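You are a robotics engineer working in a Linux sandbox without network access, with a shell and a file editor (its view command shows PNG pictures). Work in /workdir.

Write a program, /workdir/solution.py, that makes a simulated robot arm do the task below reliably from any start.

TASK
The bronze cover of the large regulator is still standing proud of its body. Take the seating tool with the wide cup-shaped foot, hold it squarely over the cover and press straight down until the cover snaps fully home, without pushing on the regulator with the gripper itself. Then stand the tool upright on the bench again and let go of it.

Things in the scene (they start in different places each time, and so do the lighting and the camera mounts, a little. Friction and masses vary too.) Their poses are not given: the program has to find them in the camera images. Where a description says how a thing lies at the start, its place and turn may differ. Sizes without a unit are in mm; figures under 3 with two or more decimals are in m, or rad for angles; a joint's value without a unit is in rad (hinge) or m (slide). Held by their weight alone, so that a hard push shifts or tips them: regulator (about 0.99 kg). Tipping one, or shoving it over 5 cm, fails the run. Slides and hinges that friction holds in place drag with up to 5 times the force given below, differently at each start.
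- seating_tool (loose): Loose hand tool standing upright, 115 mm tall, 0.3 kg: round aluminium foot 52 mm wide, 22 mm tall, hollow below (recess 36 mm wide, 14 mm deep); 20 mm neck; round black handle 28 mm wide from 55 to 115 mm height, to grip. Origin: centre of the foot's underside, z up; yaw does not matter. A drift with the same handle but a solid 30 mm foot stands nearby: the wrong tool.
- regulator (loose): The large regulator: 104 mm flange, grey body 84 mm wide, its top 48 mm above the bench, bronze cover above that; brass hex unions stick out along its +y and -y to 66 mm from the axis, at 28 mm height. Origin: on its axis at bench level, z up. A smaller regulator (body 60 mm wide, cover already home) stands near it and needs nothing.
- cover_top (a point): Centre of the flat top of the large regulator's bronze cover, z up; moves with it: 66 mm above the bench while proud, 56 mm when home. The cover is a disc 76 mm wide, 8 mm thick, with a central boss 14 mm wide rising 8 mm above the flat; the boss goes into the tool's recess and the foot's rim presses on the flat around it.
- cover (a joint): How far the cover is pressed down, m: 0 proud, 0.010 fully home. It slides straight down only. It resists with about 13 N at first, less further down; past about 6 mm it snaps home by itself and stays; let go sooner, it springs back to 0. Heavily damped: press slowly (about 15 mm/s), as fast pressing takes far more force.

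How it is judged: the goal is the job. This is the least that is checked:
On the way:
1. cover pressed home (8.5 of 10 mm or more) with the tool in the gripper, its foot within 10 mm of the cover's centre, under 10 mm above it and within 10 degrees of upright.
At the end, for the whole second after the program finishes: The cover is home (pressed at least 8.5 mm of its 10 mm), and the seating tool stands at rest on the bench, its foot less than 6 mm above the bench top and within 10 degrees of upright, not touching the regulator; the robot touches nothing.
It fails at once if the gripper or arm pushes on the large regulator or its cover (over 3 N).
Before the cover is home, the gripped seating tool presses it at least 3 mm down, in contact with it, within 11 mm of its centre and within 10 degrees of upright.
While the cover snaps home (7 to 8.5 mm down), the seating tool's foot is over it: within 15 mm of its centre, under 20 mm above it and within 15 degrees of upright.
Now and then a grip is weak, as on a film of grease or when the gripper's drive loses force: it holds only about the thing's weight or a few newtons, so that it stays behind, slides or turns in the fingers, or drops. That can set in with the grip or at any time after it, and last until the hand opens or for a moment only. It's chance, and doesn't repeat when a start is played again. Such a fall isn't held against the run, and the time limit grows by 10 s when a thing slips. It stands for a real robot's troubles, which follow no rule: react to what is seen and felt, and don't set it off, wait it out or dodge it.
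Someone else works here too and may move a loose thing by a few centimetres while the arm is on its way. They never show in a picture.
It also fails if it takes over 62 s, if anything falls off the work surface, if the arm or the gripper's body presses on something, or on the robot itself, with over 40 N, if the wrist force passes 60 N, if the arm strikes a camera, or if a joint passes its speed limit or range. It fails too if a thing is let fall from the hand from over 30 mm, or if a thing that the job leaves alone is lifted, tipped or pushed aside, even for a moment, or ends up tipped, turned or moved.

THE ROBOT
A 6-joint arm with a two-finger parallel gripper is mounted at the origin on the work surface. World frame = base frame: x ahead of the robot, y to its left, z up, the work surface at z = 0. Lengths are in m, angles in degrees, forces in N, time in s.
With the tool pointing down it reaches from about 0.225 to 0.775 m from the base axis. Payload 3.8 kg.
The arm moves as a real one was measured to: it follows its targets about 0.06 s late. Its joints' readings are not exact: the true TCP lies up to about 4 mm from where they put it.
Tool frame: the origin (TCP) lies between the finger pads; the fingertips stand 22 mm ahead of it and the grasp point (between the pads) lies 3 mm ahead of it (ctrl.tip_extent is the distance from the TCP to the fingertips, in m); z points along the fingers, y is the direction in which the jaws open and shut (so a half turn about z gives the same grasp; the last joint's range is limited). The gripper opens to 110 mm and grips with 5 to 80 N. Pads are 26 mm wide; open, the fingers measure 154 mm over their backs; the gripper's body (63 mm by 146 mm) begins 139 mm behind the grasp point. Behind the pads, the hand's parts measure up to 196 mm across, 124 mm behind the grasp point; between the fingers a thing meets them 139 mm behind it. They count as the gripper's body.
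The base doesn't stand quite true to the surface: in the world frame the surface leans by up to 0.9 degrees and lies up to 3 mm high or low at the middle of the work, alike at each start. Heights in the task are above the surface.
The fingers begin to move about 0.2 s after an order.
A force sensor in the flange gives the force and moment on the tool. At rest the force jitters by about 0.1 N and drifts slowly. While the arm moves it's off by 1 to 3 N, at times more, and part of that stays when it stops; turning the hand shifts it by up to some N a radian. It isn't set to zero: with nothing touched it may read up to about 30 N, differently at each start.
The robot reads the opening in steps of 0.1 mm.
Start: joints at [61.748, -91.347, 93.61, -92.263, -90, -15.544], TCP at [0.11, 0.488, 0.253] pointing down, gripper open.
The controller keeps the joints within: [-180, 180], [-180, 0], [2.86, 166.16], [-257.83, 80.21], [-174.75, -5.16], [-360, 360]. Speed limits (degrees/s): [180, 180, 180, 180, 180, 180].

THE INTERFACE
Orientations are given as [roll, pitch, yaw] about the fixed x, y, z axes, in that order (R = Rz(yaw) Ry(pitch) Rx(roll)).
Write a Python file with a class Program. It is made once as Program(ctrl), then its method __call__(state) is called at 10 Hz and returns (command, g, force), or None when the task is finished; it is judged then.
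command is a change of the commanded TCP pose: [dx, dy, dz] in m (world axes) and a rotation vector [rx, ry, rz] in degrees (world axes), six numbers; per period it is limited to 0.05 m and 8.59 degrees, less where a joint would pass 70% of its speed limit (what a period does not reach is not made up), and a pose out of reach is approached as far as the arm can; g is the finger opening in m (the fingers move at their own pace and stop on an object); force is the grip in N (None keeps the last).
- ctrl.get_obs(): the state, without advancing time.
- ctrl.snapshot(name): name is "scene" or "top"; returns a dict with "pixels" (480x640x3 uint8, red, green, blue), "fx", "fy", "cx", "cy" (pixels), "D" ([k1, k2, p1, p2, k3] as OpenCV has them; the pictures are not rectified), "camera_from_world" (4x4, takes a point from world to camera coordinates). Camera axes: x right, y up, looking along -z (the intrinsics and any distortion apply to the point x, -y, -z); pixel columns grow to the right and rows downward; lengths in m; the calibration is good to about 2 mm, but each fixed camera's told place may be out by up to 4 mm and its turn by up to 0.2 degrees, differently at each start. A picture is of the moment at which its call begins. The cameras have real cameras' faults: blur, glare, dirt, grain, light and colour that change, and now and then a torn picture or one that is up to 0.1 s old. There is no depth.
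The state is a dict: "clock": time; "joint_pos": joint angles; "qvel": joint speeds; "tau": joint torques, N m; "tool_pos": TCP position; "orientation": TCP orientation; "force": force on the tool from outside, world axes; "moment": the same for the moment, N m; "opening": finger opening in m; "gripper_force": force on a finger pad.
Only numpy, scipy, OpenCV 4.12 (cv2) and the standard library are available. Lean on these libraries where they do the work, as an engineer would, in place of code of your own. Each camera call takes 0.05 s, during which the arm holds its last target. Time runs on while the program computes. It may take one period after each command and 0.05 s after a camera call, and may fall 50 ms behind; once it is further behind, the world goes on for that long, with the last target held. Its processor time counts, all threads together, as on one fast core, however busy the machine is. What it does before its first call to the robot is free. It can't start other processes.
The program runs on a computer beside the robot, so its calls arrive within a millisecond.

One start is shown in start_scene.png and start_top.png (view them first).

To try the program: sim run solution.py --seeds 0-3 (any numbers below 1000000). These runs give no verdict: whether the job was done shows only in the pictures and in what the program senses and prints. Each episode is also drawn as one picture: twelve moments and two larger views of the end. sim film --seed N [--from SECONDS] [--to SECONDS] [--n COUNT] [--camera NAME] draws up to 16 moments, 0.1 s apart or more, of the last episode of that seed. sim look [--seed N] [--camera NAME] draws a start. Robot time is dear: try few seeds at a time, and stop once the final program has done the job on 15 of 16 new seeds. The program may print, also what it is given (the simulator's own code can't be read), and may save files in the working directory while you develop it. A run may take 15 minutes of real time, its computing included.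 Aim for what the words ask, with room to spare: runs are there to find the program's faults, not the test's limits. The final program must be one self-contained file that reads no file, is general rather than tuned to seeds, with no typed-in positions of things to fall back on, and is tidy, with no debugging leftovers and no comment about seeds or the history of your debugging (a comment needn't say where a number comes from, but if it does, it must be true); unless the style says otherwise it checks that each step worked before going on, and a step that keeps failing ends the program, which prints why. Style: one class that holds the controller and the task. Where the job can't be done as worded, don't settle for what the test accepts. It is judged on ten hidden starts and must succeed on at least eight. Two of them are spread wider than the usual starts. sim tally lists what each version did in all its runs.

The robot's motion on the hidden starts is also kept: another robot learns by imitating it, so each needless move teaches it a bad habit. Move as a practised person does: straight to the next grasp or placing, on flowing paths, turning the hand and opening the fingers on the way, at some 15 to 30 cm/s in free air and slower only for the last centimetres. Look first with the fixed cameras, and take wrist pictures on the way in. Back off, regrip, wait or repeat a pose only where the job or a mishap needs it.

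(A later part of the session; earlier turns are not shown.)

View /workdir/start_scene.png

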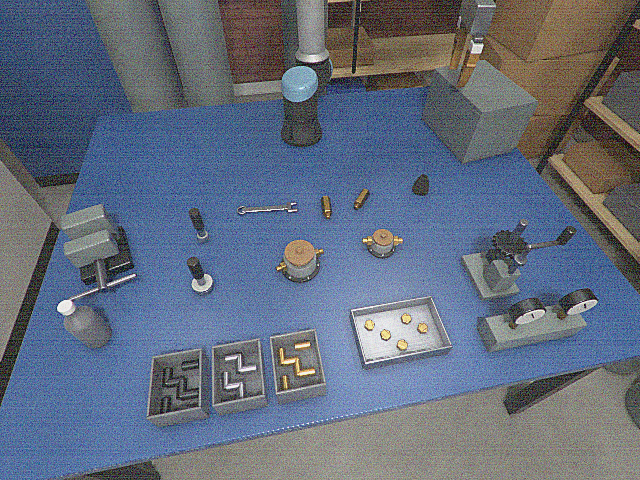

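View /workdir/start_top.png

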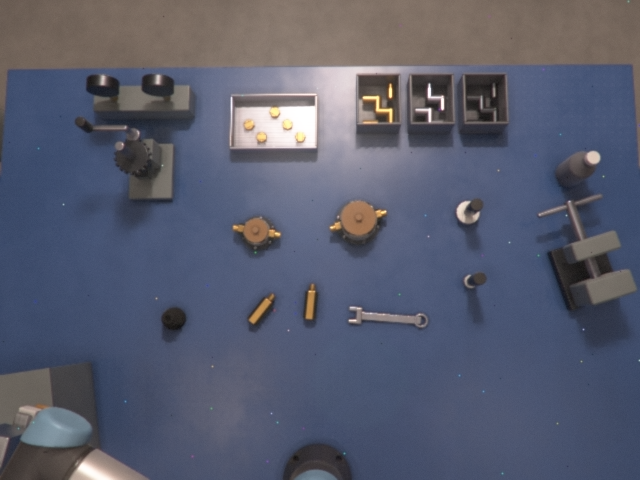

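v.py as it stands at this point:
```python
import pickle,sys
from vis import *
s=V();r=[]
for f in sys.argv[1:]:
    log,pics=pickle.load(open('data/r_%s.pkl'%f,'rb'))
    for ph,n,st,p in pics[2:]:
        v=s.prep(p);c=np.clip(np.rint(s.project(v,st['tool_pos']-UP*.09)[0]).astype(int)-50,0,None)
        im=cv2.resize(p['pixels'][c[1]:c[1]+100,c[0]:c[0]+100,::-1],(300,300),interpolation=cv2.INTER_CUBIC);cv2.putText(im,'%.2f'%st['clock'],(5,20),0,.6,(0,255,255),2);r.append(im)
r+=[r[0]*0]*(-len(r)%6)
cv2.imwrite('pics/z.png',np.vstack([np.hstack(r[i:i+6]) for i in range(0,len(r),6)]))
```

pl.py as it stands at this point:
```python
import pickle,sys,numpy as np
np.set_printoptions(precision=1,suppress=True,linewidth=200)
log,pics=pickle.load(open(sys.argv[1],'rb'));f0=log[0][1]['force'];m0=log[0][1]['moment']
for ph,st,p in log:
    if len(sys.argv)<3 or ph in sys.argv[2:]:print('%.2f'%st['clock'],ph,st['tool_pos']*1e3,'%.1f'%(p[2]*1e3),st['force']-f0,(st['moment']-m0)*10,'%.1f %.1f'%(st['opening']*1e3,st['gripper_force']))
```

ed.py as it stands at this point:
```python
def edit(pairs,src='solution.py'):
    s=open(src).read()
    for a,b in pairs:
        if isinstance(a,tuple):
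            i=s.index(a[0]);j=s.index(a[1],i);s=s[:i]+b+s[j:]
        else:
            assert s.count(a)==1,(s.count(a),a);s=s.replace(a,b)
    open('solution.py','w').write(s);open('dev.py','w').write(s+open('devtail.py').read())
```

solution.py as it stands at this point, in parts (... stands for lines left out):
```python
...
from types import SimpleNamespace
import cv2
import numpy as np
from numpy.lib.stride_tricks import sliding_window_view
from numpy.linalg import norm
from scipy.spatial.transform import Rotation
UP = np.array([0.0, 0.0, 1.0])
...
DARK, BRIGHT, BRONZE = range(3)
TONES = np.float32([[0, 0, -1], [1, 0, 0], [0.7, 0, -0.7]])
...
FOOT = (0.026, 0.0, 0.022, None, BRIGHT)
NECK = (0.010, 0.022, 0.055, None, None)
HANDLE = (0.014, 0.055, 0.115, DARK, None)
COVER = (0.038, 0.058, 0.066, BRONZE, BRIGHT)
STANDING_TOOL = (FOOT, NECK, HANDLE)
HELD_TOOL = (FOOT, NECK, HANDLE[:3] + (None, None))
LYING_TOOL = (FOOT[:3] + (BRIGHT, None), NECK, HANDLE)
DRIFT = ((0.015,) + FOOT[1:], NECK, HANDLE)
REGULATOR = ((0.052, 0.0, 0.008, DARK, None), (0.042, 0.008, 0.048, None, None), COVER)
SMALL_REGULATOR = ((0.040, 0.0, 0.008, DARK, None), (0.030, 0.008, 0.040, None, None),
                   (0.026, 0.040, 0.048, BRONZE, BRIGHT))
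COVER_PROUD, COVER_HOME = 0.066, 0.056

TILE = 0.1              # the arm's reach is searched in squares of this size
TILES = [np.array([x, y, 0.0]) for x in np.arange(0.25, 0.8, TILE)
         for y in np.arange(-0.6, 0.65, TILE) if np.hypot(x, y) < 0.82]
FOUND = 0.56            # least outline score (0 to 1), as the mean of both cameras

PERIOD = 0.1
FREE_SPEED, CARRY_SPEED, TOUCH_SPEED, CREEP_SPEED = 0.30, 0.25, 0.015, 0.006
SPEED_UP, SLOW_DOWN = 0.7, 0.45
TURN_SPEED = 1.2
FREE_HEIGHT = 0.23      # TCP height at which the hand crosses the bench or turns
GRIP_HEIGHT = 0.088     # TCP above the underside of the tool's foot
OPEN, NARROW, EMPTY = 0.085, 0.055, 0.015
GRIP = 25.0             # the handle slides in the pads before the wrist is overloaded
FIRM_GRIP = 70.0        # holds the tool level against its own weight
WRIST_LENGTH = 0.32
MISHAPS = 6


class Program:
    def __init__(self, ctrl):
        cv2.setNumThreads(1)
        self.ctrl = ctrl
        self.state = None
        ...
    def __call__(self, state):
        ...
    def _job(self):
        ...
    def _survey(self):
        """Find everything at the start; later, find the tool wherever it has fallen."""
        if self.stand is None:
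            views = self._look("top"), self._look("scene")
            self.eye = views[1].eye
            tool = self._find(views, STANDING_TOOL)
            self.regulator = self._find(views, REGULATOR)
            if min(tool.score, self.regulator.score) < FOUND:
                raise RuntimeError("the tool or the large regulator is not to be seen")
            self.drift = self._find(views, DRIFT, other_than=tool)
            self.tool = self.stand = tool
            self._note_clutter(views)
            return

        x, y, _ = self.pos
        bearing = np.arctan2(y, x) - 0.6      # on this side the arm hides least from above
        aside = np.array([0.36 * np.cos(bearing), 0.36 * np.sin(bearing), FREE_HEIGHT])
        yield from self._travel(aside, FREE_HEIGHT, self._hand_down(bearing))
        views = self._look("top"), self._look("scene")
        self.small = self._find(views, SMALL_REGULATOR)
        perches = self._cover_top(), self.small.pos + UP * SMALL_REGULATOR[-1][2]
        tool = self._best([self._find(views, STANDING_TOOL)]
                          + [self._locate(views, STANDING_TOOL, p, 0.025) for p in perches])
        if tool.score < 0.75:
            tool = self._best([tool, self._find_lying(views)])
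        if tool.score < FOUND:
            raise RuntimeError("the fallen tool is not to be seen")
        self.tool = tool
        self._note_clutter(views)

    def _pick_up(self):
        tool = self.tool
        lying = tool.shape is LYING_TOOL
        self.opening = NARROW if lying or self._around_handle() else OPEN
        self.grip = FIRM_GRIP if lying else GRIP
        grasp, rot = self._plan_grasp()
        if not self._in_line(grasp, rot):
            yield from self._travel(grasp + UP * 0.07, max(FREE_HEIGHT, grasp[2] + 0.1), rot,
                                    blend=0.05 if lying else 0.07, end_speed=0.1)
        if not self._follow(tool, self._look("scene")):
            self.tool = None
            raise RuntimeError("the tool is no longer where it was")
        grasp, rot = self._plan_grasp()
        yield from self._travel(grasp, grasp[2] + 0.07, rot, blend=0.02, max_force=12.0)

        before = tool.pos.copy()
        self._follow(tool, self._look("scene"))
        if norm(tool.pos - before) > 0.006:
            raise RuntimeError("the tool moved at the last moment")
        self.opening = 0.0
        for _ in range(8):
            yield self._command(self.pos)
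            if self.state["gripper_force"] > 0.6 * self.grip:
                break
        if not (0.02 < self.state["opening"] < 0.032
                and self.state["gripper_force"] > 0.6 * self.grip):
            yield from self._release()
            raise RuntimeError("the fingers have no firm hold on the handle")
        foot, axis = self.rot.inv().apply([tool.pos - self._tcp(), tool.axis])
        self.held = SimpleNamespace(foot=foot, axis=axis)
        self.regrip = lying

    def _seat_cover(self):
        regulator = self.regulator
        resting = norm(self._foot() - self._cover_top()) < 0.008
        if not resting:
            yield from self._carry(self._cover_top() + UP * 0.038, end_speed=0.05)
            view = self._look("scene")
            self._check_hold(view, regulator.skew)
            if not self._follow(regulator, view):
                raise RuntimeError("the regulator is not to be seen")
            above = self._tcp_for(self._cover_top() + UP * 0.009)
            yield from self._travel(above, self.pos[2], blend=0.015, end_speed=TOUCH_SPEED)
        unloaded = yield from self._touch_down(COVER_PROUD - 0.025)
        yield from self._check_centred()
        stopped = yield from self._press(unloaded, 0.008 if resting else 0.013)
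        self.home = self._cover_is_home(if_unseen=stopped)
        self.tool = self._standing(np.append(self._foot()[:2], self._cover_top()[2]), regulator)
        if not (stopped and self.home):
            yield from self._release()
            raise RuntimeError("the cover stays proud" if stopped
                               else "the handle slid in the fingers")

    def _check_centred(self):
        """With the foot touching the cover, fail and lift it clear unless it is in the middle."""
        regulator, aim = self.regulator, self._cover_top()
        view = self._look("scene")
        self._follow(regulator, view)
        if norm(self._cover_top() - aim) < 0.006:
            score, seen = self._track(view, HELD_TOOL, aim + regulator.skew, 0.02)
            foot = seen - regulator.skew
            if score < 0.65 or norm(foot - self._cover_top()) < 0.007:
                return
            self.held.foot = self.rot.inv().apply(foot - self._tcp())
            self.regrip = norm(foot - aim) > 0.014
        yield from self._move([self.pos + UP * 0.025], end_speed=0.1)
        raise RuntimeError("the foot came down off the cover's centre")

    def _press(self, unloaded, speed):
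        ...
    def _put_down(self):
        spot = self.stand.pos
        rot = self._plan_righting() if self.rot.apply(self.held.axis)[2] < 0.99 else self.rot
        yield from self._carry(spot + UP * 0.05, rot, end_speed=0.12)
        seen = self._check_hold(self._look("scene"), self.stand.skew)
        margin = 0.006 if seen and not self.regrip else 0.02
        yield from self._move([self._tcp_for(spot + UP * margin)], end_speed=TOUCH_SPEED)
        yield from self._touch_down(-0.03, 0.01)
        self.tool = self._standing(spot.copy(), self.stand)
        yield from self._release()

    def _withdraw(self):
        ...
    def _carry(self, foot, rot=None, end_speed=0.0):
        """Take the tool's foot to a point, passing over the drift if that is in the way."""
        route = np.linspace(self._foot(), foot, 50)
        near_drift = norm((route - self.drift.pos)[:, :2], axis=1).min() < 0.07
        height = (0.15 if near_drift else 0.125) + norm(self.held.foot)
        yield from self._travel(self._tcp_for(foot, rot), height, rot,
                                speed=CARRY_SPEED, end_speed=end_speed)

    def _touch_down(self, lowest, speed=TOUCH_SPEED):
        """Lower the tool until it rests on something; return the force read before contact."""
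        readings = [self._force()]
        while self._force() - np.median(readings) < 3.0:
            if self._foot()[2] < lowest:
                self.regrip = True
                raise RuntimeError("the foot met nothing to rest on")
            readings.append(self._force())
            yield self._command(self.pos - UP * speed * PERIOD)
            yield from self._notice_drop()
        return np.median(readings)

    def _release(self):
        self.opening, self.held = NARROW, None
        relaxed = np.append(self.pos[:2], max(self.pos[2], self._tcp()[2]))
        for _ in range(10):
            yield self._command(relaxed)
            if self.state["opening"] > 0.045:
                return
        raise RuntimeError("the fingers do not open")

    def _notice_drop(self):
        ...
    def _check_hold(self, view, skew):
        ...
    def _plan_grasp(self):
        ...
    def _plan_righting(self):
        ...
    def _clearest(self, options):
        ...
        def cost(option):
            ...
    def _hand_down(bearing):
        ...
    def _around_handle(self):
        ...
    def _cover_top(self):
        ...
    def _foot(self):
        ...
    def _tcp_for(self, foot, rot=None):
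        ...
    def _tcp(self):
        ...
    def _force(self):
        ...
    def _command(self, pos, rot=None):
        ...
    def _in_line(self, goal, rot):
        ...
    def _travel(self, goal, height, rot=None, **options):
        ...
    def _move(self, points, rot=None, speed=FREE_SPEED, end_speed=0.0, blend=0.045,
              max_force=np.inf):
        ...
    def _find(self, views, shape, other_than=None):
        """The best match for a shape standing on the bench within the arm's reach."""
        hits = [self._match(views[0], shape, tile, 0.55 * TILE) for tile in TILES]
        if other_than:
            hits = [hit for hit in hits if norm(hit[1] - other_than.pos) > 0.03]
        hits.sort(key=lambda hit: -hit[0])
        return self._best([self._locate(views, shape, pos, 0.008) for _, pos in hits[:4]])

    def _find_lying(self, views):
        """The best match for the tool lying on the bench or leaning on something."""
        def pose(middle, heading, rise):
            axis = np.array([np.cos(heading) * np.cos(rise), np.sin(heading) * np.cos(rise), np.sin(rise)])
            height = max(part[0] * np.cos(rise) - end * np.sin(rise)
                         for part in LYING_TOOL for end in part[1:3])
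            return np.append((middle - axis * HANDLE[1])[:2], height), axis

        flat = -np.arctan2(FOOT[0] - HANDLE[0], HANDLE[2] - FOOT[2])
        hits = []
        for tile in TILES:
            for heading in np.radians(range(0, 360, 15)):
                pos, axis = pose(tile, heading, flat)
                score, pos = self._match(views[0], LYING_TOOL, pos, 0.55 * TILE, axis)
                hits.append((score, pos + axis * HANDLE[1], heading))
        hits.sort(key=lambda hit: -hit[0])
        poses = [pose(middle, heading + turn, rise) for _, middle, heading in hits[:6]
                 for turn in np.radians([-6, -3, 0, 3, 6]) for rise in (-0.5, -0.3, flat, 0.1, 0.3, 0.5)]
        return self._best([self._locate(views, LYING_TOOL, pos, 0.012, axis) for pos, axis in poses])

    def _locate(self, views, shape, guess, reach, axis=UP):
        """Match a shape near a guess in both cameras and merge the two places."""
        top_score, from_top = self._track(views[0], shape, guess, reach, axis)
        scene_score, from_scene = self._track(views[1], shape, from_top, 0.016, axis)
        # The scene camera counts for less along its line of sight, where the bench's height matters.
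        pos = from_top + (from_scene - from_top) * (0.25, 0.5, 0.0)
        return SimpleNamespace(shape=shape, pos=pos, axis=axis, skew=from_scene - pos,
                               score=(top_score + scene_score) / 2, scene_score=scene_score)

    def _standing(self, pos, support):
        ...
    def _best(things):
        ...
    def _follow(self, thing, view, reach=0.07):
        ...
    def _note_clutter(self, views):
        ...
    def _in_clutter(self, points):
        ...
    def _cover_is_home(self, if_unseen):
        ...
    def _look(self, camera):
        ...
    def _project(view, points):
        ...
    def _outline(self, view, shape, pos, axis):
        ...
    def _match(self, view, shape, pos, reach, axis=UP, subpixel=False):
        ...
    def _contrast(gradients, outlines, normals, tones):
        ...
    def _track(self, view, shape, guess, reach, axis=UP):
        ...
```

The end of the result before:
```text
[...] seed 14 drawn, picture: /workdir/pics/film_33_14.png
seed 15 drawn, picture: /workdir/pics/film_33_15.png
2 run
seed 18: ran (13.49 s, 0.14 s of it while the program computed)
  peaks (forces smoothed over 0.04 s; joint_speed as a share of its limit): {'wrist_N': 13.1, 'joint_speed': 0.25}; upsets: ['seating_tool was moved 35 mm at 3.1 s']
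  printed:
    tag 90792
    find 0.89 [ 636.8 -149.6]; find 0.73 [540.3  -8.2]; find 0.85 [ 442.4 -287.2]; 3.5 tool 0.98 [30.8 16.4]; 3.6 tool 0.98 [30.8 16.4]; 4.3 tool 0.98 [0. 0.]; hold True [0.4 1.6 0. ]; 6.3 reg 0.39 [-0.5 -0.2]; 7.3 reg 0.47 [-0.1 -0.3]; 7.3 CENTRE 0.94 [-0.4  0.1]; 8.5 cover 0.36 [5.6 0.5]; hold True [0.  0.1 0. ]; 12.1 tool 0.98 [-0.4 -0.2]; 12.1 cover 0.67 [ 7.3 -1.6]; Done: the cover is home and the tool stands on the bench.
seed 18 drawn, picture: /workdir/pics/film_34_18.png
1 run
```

```bash
cd /workdir; sim film --seed 10 --from 5.2 --to 24 --n 16 | tee o; cp $(grep -o '/workdir.*png' o) pics/f10.png; python3 v.py 5680; python3 pl.py data/r_5680.pkl | awk '$1>11 && $1<24 && NR%3==0' | cut -c1-95
```

View /workdir/pics/f10.png

View /workdir/pics/z.png

```text
picture: /workdir/pics/part_0_10.png
11.27 pick_up/pick_up [ 608.6 -288.8   74.6] 48.5 [-0.9 -1.5  2.8] [21.9 -6.8  3.9] 55.0 0.0
11.57 pick_up/pick_up [ 608.3 -288.5   35.1] 30.0 [-1.2 -1.5  1.8] [22.6 -6.9  3.5] 55.0 0.0
11.92 pick_up/pick_up [ 608.5 -288.5   30. ] 30.0 [-1.3 -2.   1.6] [21.9 -6.7  3.6] 55.0 0.0
12.22 put_down/carry [ 608.1 -288.2   32.4] 50.9 [-1.9 -2.6 -2.4] [ 31.6 -11.1   3. ] 24.6 69.6
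12.52 put_down/carry [ 608.3 -288.3   82. ] 121.6 [-1.2 -2.8 -3.7] [ 30.2 -11.1   3.6] 24.6 69.
12.82 put_down/carry [ 608.6 -288.4  148.8] 169.2 [-1.  -1.3 -2.8] [ 28.9 -10.3   3.4] 24.6 69.
13.12 put_down/carry [ 606.6 -291.3  178.2] 188.0 [-2.3 -1.9 -2.3] [ 30.  -10.9   3.5] 24.6 69.
13.42 put_down/carry [ 600.6 -301.8  193.9] 199.4 [-1.  -1.5 -2.6] [27.7 -9.7  3.5] 24.6 69.6
13.72 put_down/carry [ 591.2 -318.1  200.8] 202.5 [-0.7 -1.9 -5.1] [22.8 -6.2  3.4] 24.6 69.6
14.02 put_down/carry [ 581.1 -335.9  201.7] 202.5 [-2.1 -1.2 -3.3] [16.7  0.1  3.3] 24.6 69.6
14.32 put_down/carry [ 571.  -353.6  201.6] 202.5 [-0.3 -2.3 -3.7] [10.6  8.5  3. ] 24.6 69.6
14.62 put_down/carry [ 560.9 -371.3  201.6] 201.7 [-1.7 -1.8 -4.3] [ 6.  17.5  2.5] 24.6 69.6
14.92 put_down/carry [ 551.  -388.7  198.4] 194.5 [-1.  -2.5 -4.9] [ 3.6 24.7  2.4] 24.6 69.6
15.22 put_down/carry [ 542.9 -402.7  186.8] 178.4 [-1.2 -1.  -4.1] [ 2.9 29.1  2.3] 24.6 69.6
15.52 put_down/carry [ 539.2 -409.4  165.5] 140.2 [-1.9 -0.7 -3. ] [ 2.9 29.1  2.2] 24.6 69.6
15.87 put_down/move [ 538.9 -410.   120.1] 103.6 [-1.9  0.1 -2.5] [ 2.6 27.5  2. ] 24.6 69.6
16.17 put_down/touch_down [ 538.6 -409.4   97. ] 95.6 [-1.9 -0.9 -4.3] [ 3.2 30.9  2.4] 24.6 69
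16.47 put_down/touch_down [ 538.6 -409.4   93.6] 92.6 [-1.2 -0.9 -4. ] [ 3.1 30.3  2.6] 24.6 69
16.77 put_down/touch_down [ 538.6 -409.5   90.7] 89.6 [-2.2 -1.1 -3.8] [ 3.3 30.3  2.5] 24.6 69
17.07 put_down/touch_down [ 538.6 -409.4   87.7] 86.6 [-1.3 -1.  -3.8] [ 3.2 30.5  2.7] 24.6 69
17.37 put_down/touch_down [ 538.6 -409.4   84.6] 83.6 [-2.  -1.1 -4.2] [ 3.  30.4  2.6] 24.6 69
17.67 put_down/touch_down [ 538.6 -409.5   81.6] 80.6 [-2.1 -0.6 -3.7] [ 3.1 30.3  2.6] 24.6 69
17.97 put_down/release [ 538.8 -409.5   79.6] 79.7 [-2.5 -0.6  0.7] [ 5.3 20.5  3.5] 24.6 69.5
18.27 pick_up/pick_up [ 538.7 -409.4   82.5] 100.1 [-1.6 -1.4 -2. ] [ 3.5 21.7  2.7] 54.1 0.0
18.57 pick_up/pick_up [ 538.8 -409.7  130.7] 163.6 [-2.2 -1.4 -2.4] [ 3.3 21.5  2.4] 84.0 0.0
18.87 pick_up/pick_up [ 539.1 -409.6  183.6] 195.4 [-2.8 -1.  -0.8] [ 3.5 20.5  2.5] 84.9 0.0
19.17 pick_up/pick_up [ 539.4 -409.5  198.2] 201.0 [-1.4 -1.3 -1.6] [ 3.4 21.   2.6] 84.9 0.0
19.47 pick_up/pick_up [ 539.7 -409.5  203.7] 206.6 [-1.4 -1.1 -1.7] [ 3.2 21.   2.7] 84.9 0.0
19.77 pick_up/pick_up [ 540.  -409.5  209.2] 212.2 [-2.2 -1.1 -1.2] [ 2.  20.8  2.8] 84.9 0.0
20.07 pick_up/pick_up [ 540.5 -409.6  214.8] 217.8 [-1.8 -1.3 -1.5] [-0.1 19.9  2.9] 84.9 0.0
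20.37 pick_up/pick_up [ 541.2 -409.6  220.3] 223.3 [-2.1 -1.4 -1.3] [-2.3 18.2  3.3] 84.9 0.0
20.67 pick_up/pick_up [ 542.2 -409.6  225.9] 228.7 [-2.4 -3.1 -0.3] [-3.9 15.4  3.8] 84.9 0.0
20.97 pick_up/pick_up [ 545.1 -409.4  229.5] 227.3 [-1.  -2.6 -0.9] [-4.1 12.   4. ] 84.9 0.0
21.27 pick_up/pick_up [ 547.3 -409.2  224.6] 221.8 [-1.  -2.3  0.5] [-3.3  9.6  4. ] 84.9 0.0
21.57 pick_up/pick_up [ 548.2 -409.1  219.1] 216.3 [ 0.2 -1.7  0.6] [-1.6  6.9  3.9] 84.9 0.0
21.87 pick_up/pick_up [ 548.8 -409.   213.5] 210.7 [-0.3 -2.3  0.2] [0.3 5.  3.6] 84.9 0.0
22.17 pick_up/pick_up [ 549.3 -409.   208. ] 205.1 [ 0.  -3.2  0.5] [2.5 4.2 3.7] 84.9 0.0
22.47 pick_up/pick_up [ 550.3 -409.   190. ] 167.7 [ 1.2 -1.8  2.3] [3.4 3.6 3.5] 84.9 0.0
22.82 pick_up/pick_up [ 550.4 -409.5  151. ] 121.9 [ 1.5 -1.3  3.3] [2.9 3.4 3.5] 84.9 0.0
23.12 pick_up/pick_up [ 548.  -409.6  101.8] 90.0 [-0.2 -2.2  0.8] [3.3 3.9 3.7] 84.9 0.0
23.47 pick_up/pick_up [ 547.6 -409.9   87.9] 88.0 [ 0.2 -2.2  0.7] [3.1 3.7 3.5] 84.9 0.0
23.77 seat_cover/carry [ 547.6 -410.    88.1] 95.0 [-0.4 -2.8  2.8] [0.6 5.6 3.4] 25.8 24.9
```

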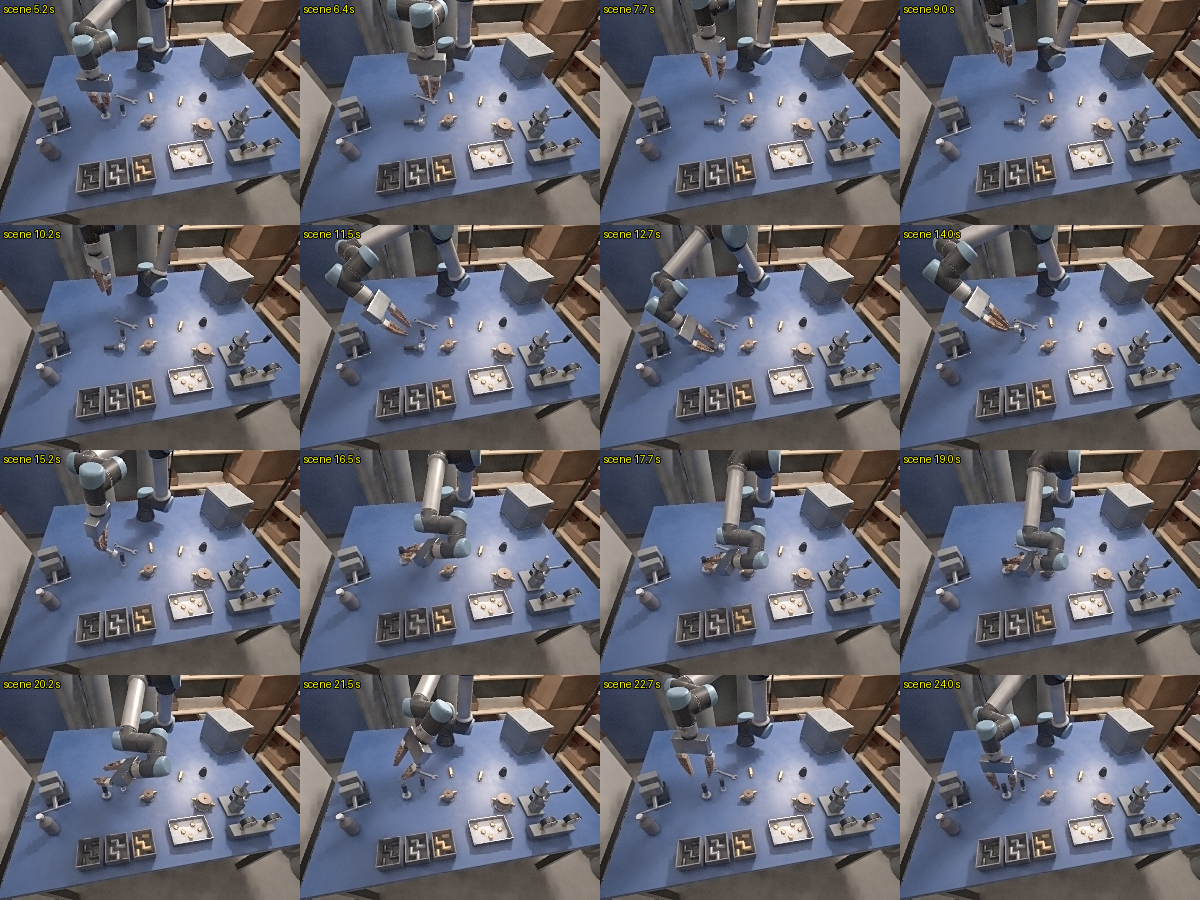

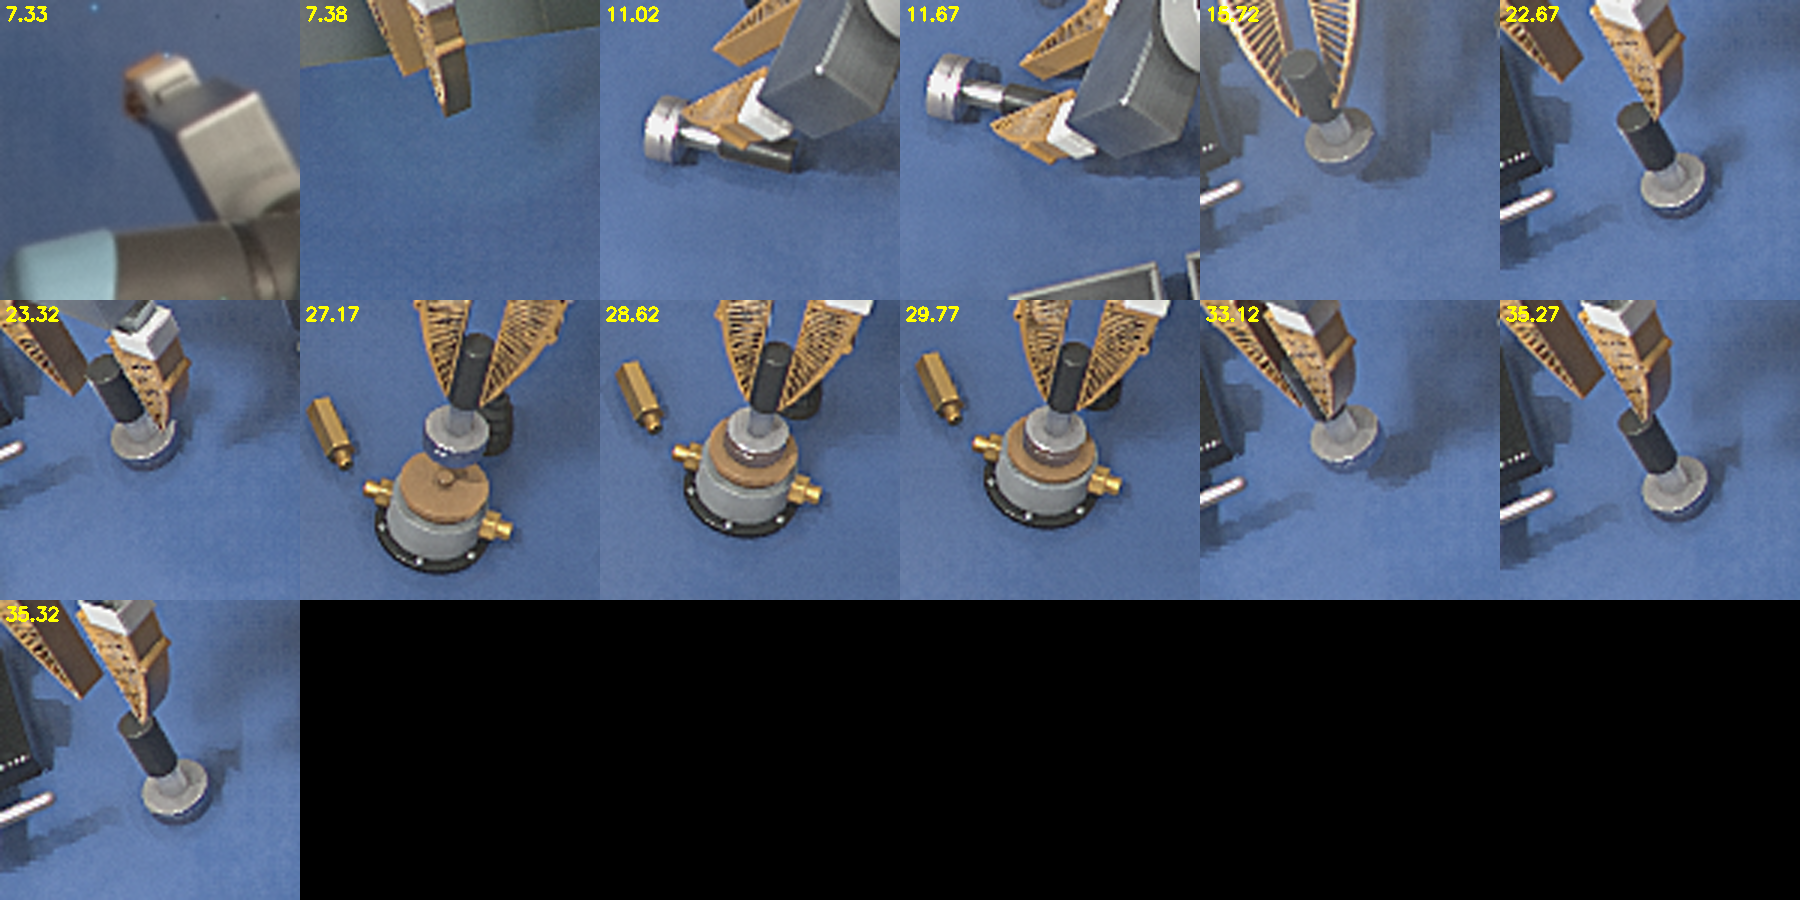

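```bash
cd /workdir; python3 - <<'E'
from ed import edit
edit([
("FOUND = 0.56 ","FOUND = 0.50 "),
("# least outline score (0 to 1), as the mean of both cameras\n","# least outline score (0 to 1), as the mean of both cameras\nCERTAIN = 0.70          # score at which no further search is needed\n"),
("if tool.score < 0.75:","if tool.score < CERTAIN:"),
('''        if not self._follow(tool, self._look("scene")):
            self.tool = None
            raise RuntimeError("the tool is no''','''        seen = self._follow(tool, self._look("scene"))
        if not seen and not lying:            # the slanted hand may hide a lying tool
            self.tool = None
            raise RuntimeError("the tool is no'''),
('''            yield from self._release()
            raise RuntimeError("the fingers have no firm''','''            if self.state["opening"] < EMPTY:
                self.tool = None
            yield from self._release()
            raise RuntimeError("the fingers have no firm'''),
(("        unloaded = yield from self._touch_down(COVER","    def _check_centred"),'''        unloaded = yield from self._touch_down(COVER_HOME - 0.012)
        stopped = False
        if unloaded is not None:
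            yield from self._check_centred()
            stopped = yield from self._press(unloaded, 0.008 if resting else 0.013)
        self.home = self._cover_is_home(if_unseen=stopped)
        self.tool = self._standing(np.append(self._foot()[:2], self._cover_top()[2]), regulator)
        slid = not stopped or norm(self.held.foot) > GRIP_HEIGHT + 0.03
        if slid or not self.home:
            yield from self._release()
            raise RuntimeError("the handle slid in the fingers" if slid else "the cover stays proud")

'''),
("self._touch_down(-0.03, 0.01)","self._touch_down(-0.02, 0.01)"),
(("    def _touch_down","    def _release"),'''    def _touch_down(self, lowest, speed=TOUCH_SPEED):
        """Lower the tool until it meets something and return the force read before contact;
        None if nothing is felt, as when it has already slid down onto its support."""
        readings = [self._force()]
        while self._foot()[2] > lowest:
            yield self._command(self.pos - UP * speed * PERIOD)
            yield from self._notice_drop()
            if self._force() - np.median(readings) > (4.0 if len(readings) > 2 else 6.0):
                return np.median(readings)
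            readings.append(self._force())
        return None

'''),
(('''        hits = [self._match(views[0], shape, tile''',"    def _find_lying"),'''        things = []
        for view in views:
            hits = [self._match(view, shape, tile, 0.55 * TILE) for tile in TILES]
            if other_than:
                hits = [hit for hit in hits if norm(hit[1] - other_than.pos) > 0.03]
            hits.sort(key=lambda hit: -hit[0])
            things += [self._locate(views, shape, pos, 0.008) for _, pos in hits[:4]]
            if self._best(things).score > CERTAIN:
                break
        return self._best(things)

'''),
("        pos = from_top + (from_scene - from_top) * (0.25, 0.5, 0.0)\n","        pos = from_top + (from_scene - from_top) * ((0.25, 0.5, 0.0) if top_score > 0.4 else 1.0)\n"),
])
E
cat >> faulttail.py <<'E'
    def _seat_cover(s):
        m=MODES.get(s.tag)
        if not s.fired and m=='moved': s.fired=True; s.regulator.pos=s.regulator.pos+[.02,-.025,0]
        yield from super()._seat_cover()
    def _touch_down(s,*a):
        m=MODES.get(s.tag)
        if not s.fired and m=='late':
            s.fired=True; d=np.array([.012,.016,0]); s.regulator.pos=s.regulator.pos+d
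            yield from s._move([s.pos+d+UP*.003])
        if not s.fired and m=='loose':
            s.fired=True; s.opening=.0295
            for i in range(4): yield s._command(s.pos)
        return (yield from super()._touch_down(*a))
E
(cat dev.py faulttail.py; echo "MODES={79427:'moved',68604:'late',84572:'loose'}") > fault.py; sim run fault.py --seeds 11-13 | grep -v drawn
```

```text
seed 11: ran (15.99 s, 0.14 s of it while the program computed)
  peaks (forces smoothed over 0.04 s; joint_speed as a share of its limit): {'wrist_N': 12.72, 'joint_speed': 0.32}
  printed:
    tag 79427
    find 0.82 [ 492.4 -284. ]; find 0.80 [625.2 106. ]; find 0.80 [ 403.5 -273.1]; 3.6 tool 0.72 [-0.  0.]; 4.3 tool 0.78 [ 0.4 -0. ]; hold True [-1.6 -3.1  0. ]; 7.1 reg 0.65 [-20.   24.8]; 7.2 reg 0.63 [-20.   24.8]; 8.8 reg 0.76 [0.1 0.3]; 8.8 CENTRE 0.88 [0.2 0.9]; 9.9 cover 0.75 [ 5.4 -2.9]; hold True [-0.7  3.5  0. ]; 14.6 tool 0.73 [ 2.  -1.8]; 14.6 cover 0.89 [ 6.1 -3.5]; Done: the cover is home and the tool stands on the bench.
seed 12: ran (18.8 s, 0.15 s of it while the program computed)
  peaks (forces smoothed over 0.04 s; joint_speed as a share of its limit): {'wrist_N': 11.2, 'joint_speed': 0.34}
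  printed:
    tag 68604
    find 0.86 [ 517.3 -453.6]; find 0.82 [468.8 -65.6]; find 0.92 [ 547.7 -259.9]; 4.2 tool 0.94 [-0.  0.]; 4.8 tool 0.94 [-0.  0.]; hold True [0.3 2.1 0. ]; 7.8 reg 0.64 [-0. -0.]; 9.1 reg 0.67 [-11.9 -16.4]; 9.2 reg 0.68 [-11.9 -16.4]; At 9.5 s, the foot came down off the cover's centre; trying again.
    hold True [0.  0.3 0. ]; 10.2 reg 0.65 [0.1 0.3]; 11.4 reg 0.75 [-0.4  0.1]; 11.4 CENTRE 0.89 [-0.4  0.1]; 12.6 cover 0.78 [ 7.2 -0.2]; hold True [ 0.2 -0.5  0. ]; 17.4 tool 0.95 [-0.9 -0.7]; 17.4 cover 0.92 [ 8.5 -0.7]; Done: the cover is home and the tool stands on the bench.
seed 13: ran (19.34 s, 0.14 s of it while the program computed)
  peaks (forces smoothed over 0.04 s; joint_speed as a share of its limit): {'wrist_N': 9.25, 'joint_speed': 0.32}; upsets: ['seating_tool was moved 32 mm at 3.0 s']
  printed:
    tag 84572
    find 0.91 [ 518.4 -350.7]; find 0.77 [641.2   6. ]; find 0.87 [ 594.6 -253.3]; 3.8 tool 0.98 [-17.3 -26.7]; 3.9 tool 0.98 [-17.3 -26.7]; 4.6 tool 0.99 [-0.  0.]; hold True [0.7 2.1 0. ]; 7.7 reg 0.74 [0. 0.]; 10.7 cover 0.69 [-0.3  0.1]; At 11.1 s, the handle slid in the fingers; trying again.
    11.2 tool 0.90 [0.7 0.1]; 11.6 tool 0.93 [ 0. -0.]; 12.2 reg 0.78 [0. 0.]; 12.2 CENTRE 0.87 [-0.3  1.5]; 13.6 cover 0.75 [ 5.3 -1.8]; hold True [-0.8  2.   0. ]; 17.9 tool 0.98 [-0.7 -1.2]; 18.0 cover 0.94 [ 5.6 -1.8]; Done: the cover is home and the tool stands on the bench.
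3 run
```

```bash
cd /workdir; python3 - <<'E'
from ed import edit
edit([
("            stopped = yield from self._press(unloaded, 0.008 if resting else 0.013)\n",
"""            # After a regrip on the cover, the cover carried the tool and may be at its stop already.
            stopped = yield from (self._press(unloaded - TOOL_WEIGHT, CREEP_SPEED) if resting
                                  else self._press(unloaded, PRESS_SPEED))
"""),
("FREE_SPEED, CARRY_SPEED, TOUCH_SPEED, CREEP_SPEED = 0.30, 0.25, 0.015, 0.006\n","FREE_SPEED, CARRY_SPEED = 0.30, 0.25\nTOUCH_SPEED, PRESS_SPEED, CREEP_SPEED = 0.015, 0.013, 0.006\n"),
("WRIST_LENGTH = 0.32\nMISHAPS = 6\n","TOOL_WEIGHT = 3.0\nWRIST_LENGTH = 0.32     # from the TCP back to the wrist\nMISHAPS = 6             # the program gives up at this many\n"),
("OPEN, NARROW, EMPTY = 0.085, 0.055, 0.015","OPEN, NARROW, EMPTY = 0.085, 0.055, 0.015   # finger openings"),
])
E
sed -n 1,265p solution.py; sim run solution.py --seeds 100-107 | grep -v 'printed:'
```

```text
"""Press the large regulator's cover home with the seating tool, then stand the tool back.

Everything handled is a stack of cylinders, so things are found by matching their projected
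outlines with the edges in the pictures. Heights are found by touch. Units: m, s, N, rad.
"""
from types import SimpleNamespace

import cv2
import numpy as np
from numpy.lib.stride_tricks import sliding_window_view
from numpy.linalg import norm
from scipy.spatial.transform import Rotation

UP = np.array([0.0, 0.0, 1.0])

# Mixes of red, green and blue in which a part stands out from its surroundings.
DARK, BRIGHT, BRONZE = range(3)
TONES = np.float32([[0, 0, -1], [1, 0, 0], [0.7, 0, -0.7]])

# Cylinders, lowest first: radius, bottom, top, tone of the silhouette, tone of the end face.
# A cylinder without a tone only hides what is behind it.
FOOT = (0.026, 0.0, 0.022, None, BRIGHT)
NECK = (0.010, 0.022, 0.055, None, None)
HANDLE = (0.014, 0.055, 0.115, DARK, None)
COVER = (0.038, 0.058, 0.066, BRONZE, BRIGHT)
STANDING_TOOL = (FOOT, NECK, HANDLE)
HELD_TOOL = (FOOT, NECK, HANDLE[:3] + (None, None))
LYING_TOOL = (FOOT[:3] + (BRIGHT, None), NECK, HANDLE)
DRIFT = ((0.015,) + FOOT[1:], NECK, HANDLE)
REGULATOR = ((0.052, 0.0, 0.008, DARK, None), (0.042, 0.008, 0.048, None, None), COVER)
SMALL_REGULATOR = ((0.040, 0.0, 0.008, DARK, None), (0.030, 0.008, 0.040, None, None),
                   (0.026, 0.040, 0.048, BRONZE, BRIGHT))
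COVER_PROUD, COVER_HOME = 0.066, 0.056

TILE = 0.1              # the arm's reach is searched in squares of this size
TILES = [np.array([x, y, 0.0]) for x in np.arange(0.25, 0.8, TILE)
         for y in np.arange(-0.6, 0.65, TILE) if np.hypot(x, y) < 0.82]
FOUND = 0.50            # least outline score (0 to 1), as the mean of both cameras
CERTAIN = 0.70          # score at which no further search is needed

PERIOD = 0.1
FREE_SPEED, CARRY_SPEED = 0.30, 0.25
TOUCH_SPEED, PRESS_SPEED, CREEP_SPEED = 0.015, 0.013, 0.006
SPEED_UP, SLOW_DOWN = 0.7, 0.45
TURN_SPEED = 1.2
FREE_HEIGHT = 0.23      # TCP height at which the hand crosses the bench or turns
GRIP_HEIGHT = 0.088     # TCP above the underside of the tool's foot
OPEN, NARROW, EMPTY = 0.085, 0.055, 0.015   # finger openings
GRIP = 25.0             # the handle slides in the pads before the wrist is overloaded
FIRM_GRIP = 70.0        # holds the tool level against its own weight
TOOL_WEIGHT = 3.0
WRIST_LENGTH = 0.32     # from the TCP back to the wrist
MISHAPS = 6             # the program gives up at this many


class Program:
    def __init__(self, ctrl):
        cv2.setNumThreads(1)
        self.ctrl = ctrl
        self.state = None
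        self.pos = self.rot = None          # commanded TCP pose
        self.speed = 0.0
        self.opening, self.grip = OPEN, GRIP
        self.tool = self.regulator = self.drift = self.small = self.clutter = None
        self.eye = None                     # place of the scene camera
        self.stand = None                   # the tool as it first stood: a free place on the bench
        self.held = None                    # the tool's foot and axis in the hand's frame
        self.regrip = False                 # the present hold is not fit for pressing
        self.home = False
        self.job = self._job()

    def __call__(self, state):
        self.state = state
        return next(self.job, None)

    # The task. Steps are generators of commands and raise RuntimeError when they fail.

    def _job(self):
        self.pos = self._tcp()
        self.rot = Rotation.from_euler("xyz", self.state["orientation"], degrees=True)
        mishaps = 0
        while True:
            try:
                if self.tool is None:
                    yield from self._survey()
                elif self.held and (self.home or self.regrip):
                    yield from self._put_down()
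                elif self.held:
                    yield from self._seat_cover()
                elif self.home and self.tool.pos[2] < 0.01:
                    yield from self._withdraw()
                    print("Done: the cover is home and the tool stands on the bench.")
                    return
                else:
                    yield from self._pick_up()
            except RuntimeError as mishap:
                mishaps += 1
                if mishaps == MISHAPS:
                    print(f"Giving up: {mishap}.")
                    return
                print(f"At {self.state['clock']:.1f} s, {mishap}; trying again.")
                yield self._command(self.pos)

    def _survey(self):
        """Find everything at the start; later, find the tool wherever it has fallen."""
        if self.stand is None:
            views = self._look("top"), self._look("scene")
            self.eye = views[1].eye
            tool = self._find(views, STANDING_TOOL)
            self.regulator = self._find(views, REGULATOR)
            if min(tool.score, self.regulator.score) < FOUND:
                raise RuntimeError("the tool or the large regulator is not to be seen")
            self.drift = self._find(views, DRIFT, other_than=tool)
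            self.tool = self.stand = tool
            self._note_clutter(views)
            return

        x, y, _ = self.pos
        bearing = np.arctan2(y, x) - 0.6      # on this side the arm hides least from above
        aside = np.array([0.36 * np.cos(bearing), 0.36 * np.sin(bearing), FREE_HEIGHT])
        yield from self._travel(aside, FREE_HEIGHT, self._hand_down(bearing))
        views = self._look("top"), self._look("scene")
        self.small = self._find(views, SMALL_REGULATOR)
        perches = self._cover_top(), self.small.pos + UP * SMALL_REGULATOR[-1][2]
        tool = self._best([self._find(views, STANDING_TOOL)]
                          + [self._locate(views, STANDING_TOOL, p, 0.025) for p in perches])
        if tool.score < CERTAIN:
            tool = self._best([tool, self._find_lying(views)])
        if tool.score < FOUND:
            raise RuntimeError("the fallen tool is not to be seen")
        self.tool = tool
        self._note_clutter(views)

    def _pick_up(self):
        tool = self.tool
        lying = tool.shape is LYING_TOOL
        self.opening = NARROW if lying or self._around_handle() else OPEN
        self.grip = FIRM_GRIP if lying else GRIP
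        grasp, rot = self._plan_grasp()
        if not self._in_line(grasp, rot):
            yield from self._travel(grasp + UP * 0.07, max(FREE_HEIGHT, grasp[2] + 0.1), rot,
                                    blend=0.05 if lying else 0.07, end_speed=0.1)
        seen = self._follow(tool, self._look("scene"))
        if not seen and not lying:            # the slanted hand may hide a lying tool
            self.tool = None
            raise RuntimeError("the tool is no longer where it was")
        grasp, rot = self._plan_grasp()
        yield from self._travel(grasp, grasp[2] + 0.07, rot, blend=0.02, max_force=12.0)

        before = tool.pos.copy()
        self._follow(tool, self._look("scene"))
        if norm(tool.pos - before) > 0.006:
            raise RuntimeError("the tool moved at the last moment")
        self.opening = 0.0
        for _ in range(8):
            yield self._command(self.pos)
            if self.state["gripper_force"] > 0.6 * self.grip:
                break
        if not (0.02 < self.state["opening"] < 0.032
                and self.state["gripper_force"] > 0.6 * self.grip):
            if self.state["opening"] < EMPTY:
                self.tool = None
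            yield from self._release()
            raise RuntimeError("the fingers have no firm hold on the handle")
        foot, axis = self.rot.inv().apply([tool.pos - self._tcp(), tool.axis])
        self.held = SimpleNamespace(foot=foot, axis=axis)
        self.regrip = lying

    def _seat_cover(self):
        regulator = self.regulator
        resting = norm(self._foot() - self._cover_top()) < 0.008
        if not resting:
            yield from self._carry(self._cover_top() + UP * 0.038, end_speed=0.05)
            view = self._look("scene")
            self._check_hold(view, regulator.skew)
            if not self._follow(regulator, view):
                raise RuntimeError("the regulator is not to be seen")
            above = self._tcp_for(self._cover_top() + UP * 0.009)
            yield from self._travel(above, self.pos[2], blend=0.015, end_speed=TOUCH_SPEED)
        unloaded = yield from self._touch_down(COVER_HOME - 0.012)
        stopped = False
        if unloaded is not None:
            yield from self._check_centred()
            # After a regrip on the cover, the cover carried the tool and may be at its stop already.
            stopped = yield from (self._press(unloaded - TOOL_WEIGHT, CREEP_SPEED) if resting
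                                  else self._press(unloaded, PRESS_SPEED))
        self.home = self._cover_is_home(if_unseen=stopped)
        self.tool = self._standing(np.append(self._foot()[:2], self._cover_top()[2]), regulator)
        slid = not stopped or norm(self.held.foot) > GRIP_HEIGHT + 0.03
        if slid or not self.home:
            yield from self._release()
            raise RuntimeError("the handle slid in the fingers" if slid else "the cover stays proud")

    def _check_centred(self):
        """With the foot touching the cover, fail and lift it clear unless it is in the middle."""
        regulator, aim = self.regulator, self._cover_top()
        view = self._look("scene")
        self._follow(regulator, view)
        if norm(self._cover_top() - aim) < 0.006:
            score, seen = self._track(view, HELD_TOOL, aim + regulator.skew, 0.02)
            foot = seen - regulator.skew
            if score < 0.65 or norm(foot - self._cover_top()) < 0.007:
                return
            self.held.foot = self.rot.inv().apply(foot - self._tcp())
            self.regrip = norm(foot - aim) > 0.014
        yield from self._move([self.pos + UP * 0.025], end_speed=0.1)
        raise RuntimeError("the foot came down off the cover's centre")

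    def _press(self, unloaded, speed):
        """Push through the snap. True at a hard stop; False if the fingers slide down instead."""
        start, resisted, snapped = self._tcp()[2], False, False
        while True:
            force = self._force() - unloaded
            if force > 9.0 and not resisted:
                start, resisted = self._tcp()[2], True
            depth = start - self._tcp()[2]
            snapped = snapped or (resisted and force < 2.5 and depth > 0.004)
            if force > (9.0 if snapped else 28.0):
                return True
            if depth > (0.018 if force < 2.5 else 0.013 if resisted else 0.005):
                return False
            careful = depth > 0.006 or force > 22.0
            yield self._command(self.pos - UP * PERIOD * (CREEP_SPEED if careful else speed))

    def _put_down(self):
        spot = self.stand.pos
        rot = self._plan_righting() if self.rot.apply(self.held.axis)[2] < 0.99 else self.rot
        yield from self._carry(spot + UP * 0.05, rot, end_speed=0.12)
        seen = self._check_hold(self._look("scene"), self.stand.skew)
        margin = 0.006 if seen and not self.regrip else 0.02
        yield from self._move([self._tcp_for(spot + UP * margin)], end_speed=TOUCH_SPEED)
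        yield from self._touch_down(-0.02, 0.01)
        self.tool = self._standing(spot.copy(), self.stand)
        yield from self._release()

    def _withdraw(self):
        yield from self._move([self.pos + UP * 0.08])
        if not self._follow(self.tool, self._look("scene")):
            self.tool = None
            raise RuntimeError("the tool did not stay standing")
        if not self._cover_is_home(if_unseen=True):
            self.home = False
            raise RuntimeError("the cover has sprung back")

    # Handling the tool.

    def _carry(self, foot, rot=None, end_speed=0.0):
        """Take the tool's foot to a point, passing over the drift if that is in the way."""
        route = np.linspace(self._foot(), foot, 50)
        near_drift = norm((route - self.drift.pos)[:, :2], axis=1).min() < 0.07
        height = (0.15 if near_drift else 0.125) + norm(self.held.foot)
        yield from self._travel(self._tcp_for(foot, rot), height, rot,
                                speed=CARRY_SPEED, end_speed=end_speed)

    def _touch_down(self, lowest, speed=TOUCH_SPEED):
        """Lower the tool until it meets something and return the force read before contact;
        None if nothing is felt, as when it has already slid down onto its support."""
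        readings = [self._force()]
        while self._foot()[2] > lowest:
            yield self._command(self.pos - UP * speed * PERIOD)
            yield from self._notice_drop()
            if self._force() - np.median(readings) > (4.0 if len(readings) > 2 else 6.0):
                return np.median(readings)
            readings.append(self._force())
        return None
seed 100: ran (14.23 s, 0.23 s of it while the program computed)
  peaks (forces smoothed over 0.04 s; joint_speed as a share of its limit): {'wrist_N': 10.01, 'joint_speed': 0.31}
    Done: the cover is home and the tool stands on the bench.
seed 101: ran (12.65 s, 0.15 s of it while the program computed)
  peaks (forces smoothed over 0.04 s; joint_speed as a share of its limit): {'wrist_N': 9.86, 'joint_speed': 0.26}
    Done: the cover is home and the tool stands on the bench.
seed 102: ran (14.69 s, 0.14 s of it while the program computed)
  peaks (forces smoothed over 0.04 s; joint_speed as a share of its limit): {'wrist_N': 11.15, 'joint_speed': 0.27}; upsets: ['seating_tool was moved 26 mm at 2.7 s']
    Done: the cover is home and the tool stands on the bench.
seed 103: ran (16.17 s, 0.23 s of it while the program computed)
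  peaks (forces smoothed over 0.04 s; joint_speed as a share of its limit): {'wrist_N': 12.16, 'joint_speed': 0.41}; upsets: ['seating_tool was moved 18 mm at 3.1 s']
    Done: the cover is home and the tool stands on the bench.
seed 104: ran (15.23 s, 0.13 s of it while the program computed)
  peaks (forces smoothed over 0.04 s; joint_speed as a share of its limit): {'wrist_N': 12.56, 'joint_speed': 0.32}
    Done: the cover is home and the tool stands on the bench.
seed 105: ran (16.72 s, 0.17 s of it while the program computed)
  peaks (forces smoothed over 0.04 s; joint_speed as a share of its limit): {'wrist_N': 9.65, 'joint_speed': 0.28}; upsets: ['seating_tool was moved 29 mm at 3.7 s']
    Done: the cover is home and the tool stands on the bench.
seed 106: ran (13.75 s, 0.15 s of it while the program computed)
  peaks (forces smoothed over 0.04 s; joint_speed as a share of its limit): {'wrist_N': 9.49, 'joint_speed': 0.25}
    Done: the cover is home and the tool stands on the bench.
seed 107: ran (17.55 s, 0.15 s of it while the program computed)
  peaks (forces smoothed over 0.04 s; joint_speed as a share of its limit): {'wrist_N': 11.37, 'joint_speed': 0.29}
    Done: the cover is home and the tool stands on the bench.
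seed 100 drawn, picture: /workdir/pics/film_45_100.png
seed 101 drawn, picture: /workdir/pics/film_45_101.png
seed 102 drawn, picture: /workdir/pics/film_45_102.png
seed 103 drawn, picture: /workdir/pics/film_45_103.png
seed 104 drawn, picture: /workdir/pics/film_45_104.png
seed 105 drawn, picture: /workdir/pics/film_45_105.png
seed 106 drawn, picture: /workdir/pics/film_45_106.png
seed 107 drawn, picture: /workdir/pics/film_45_107.png
8 run
```

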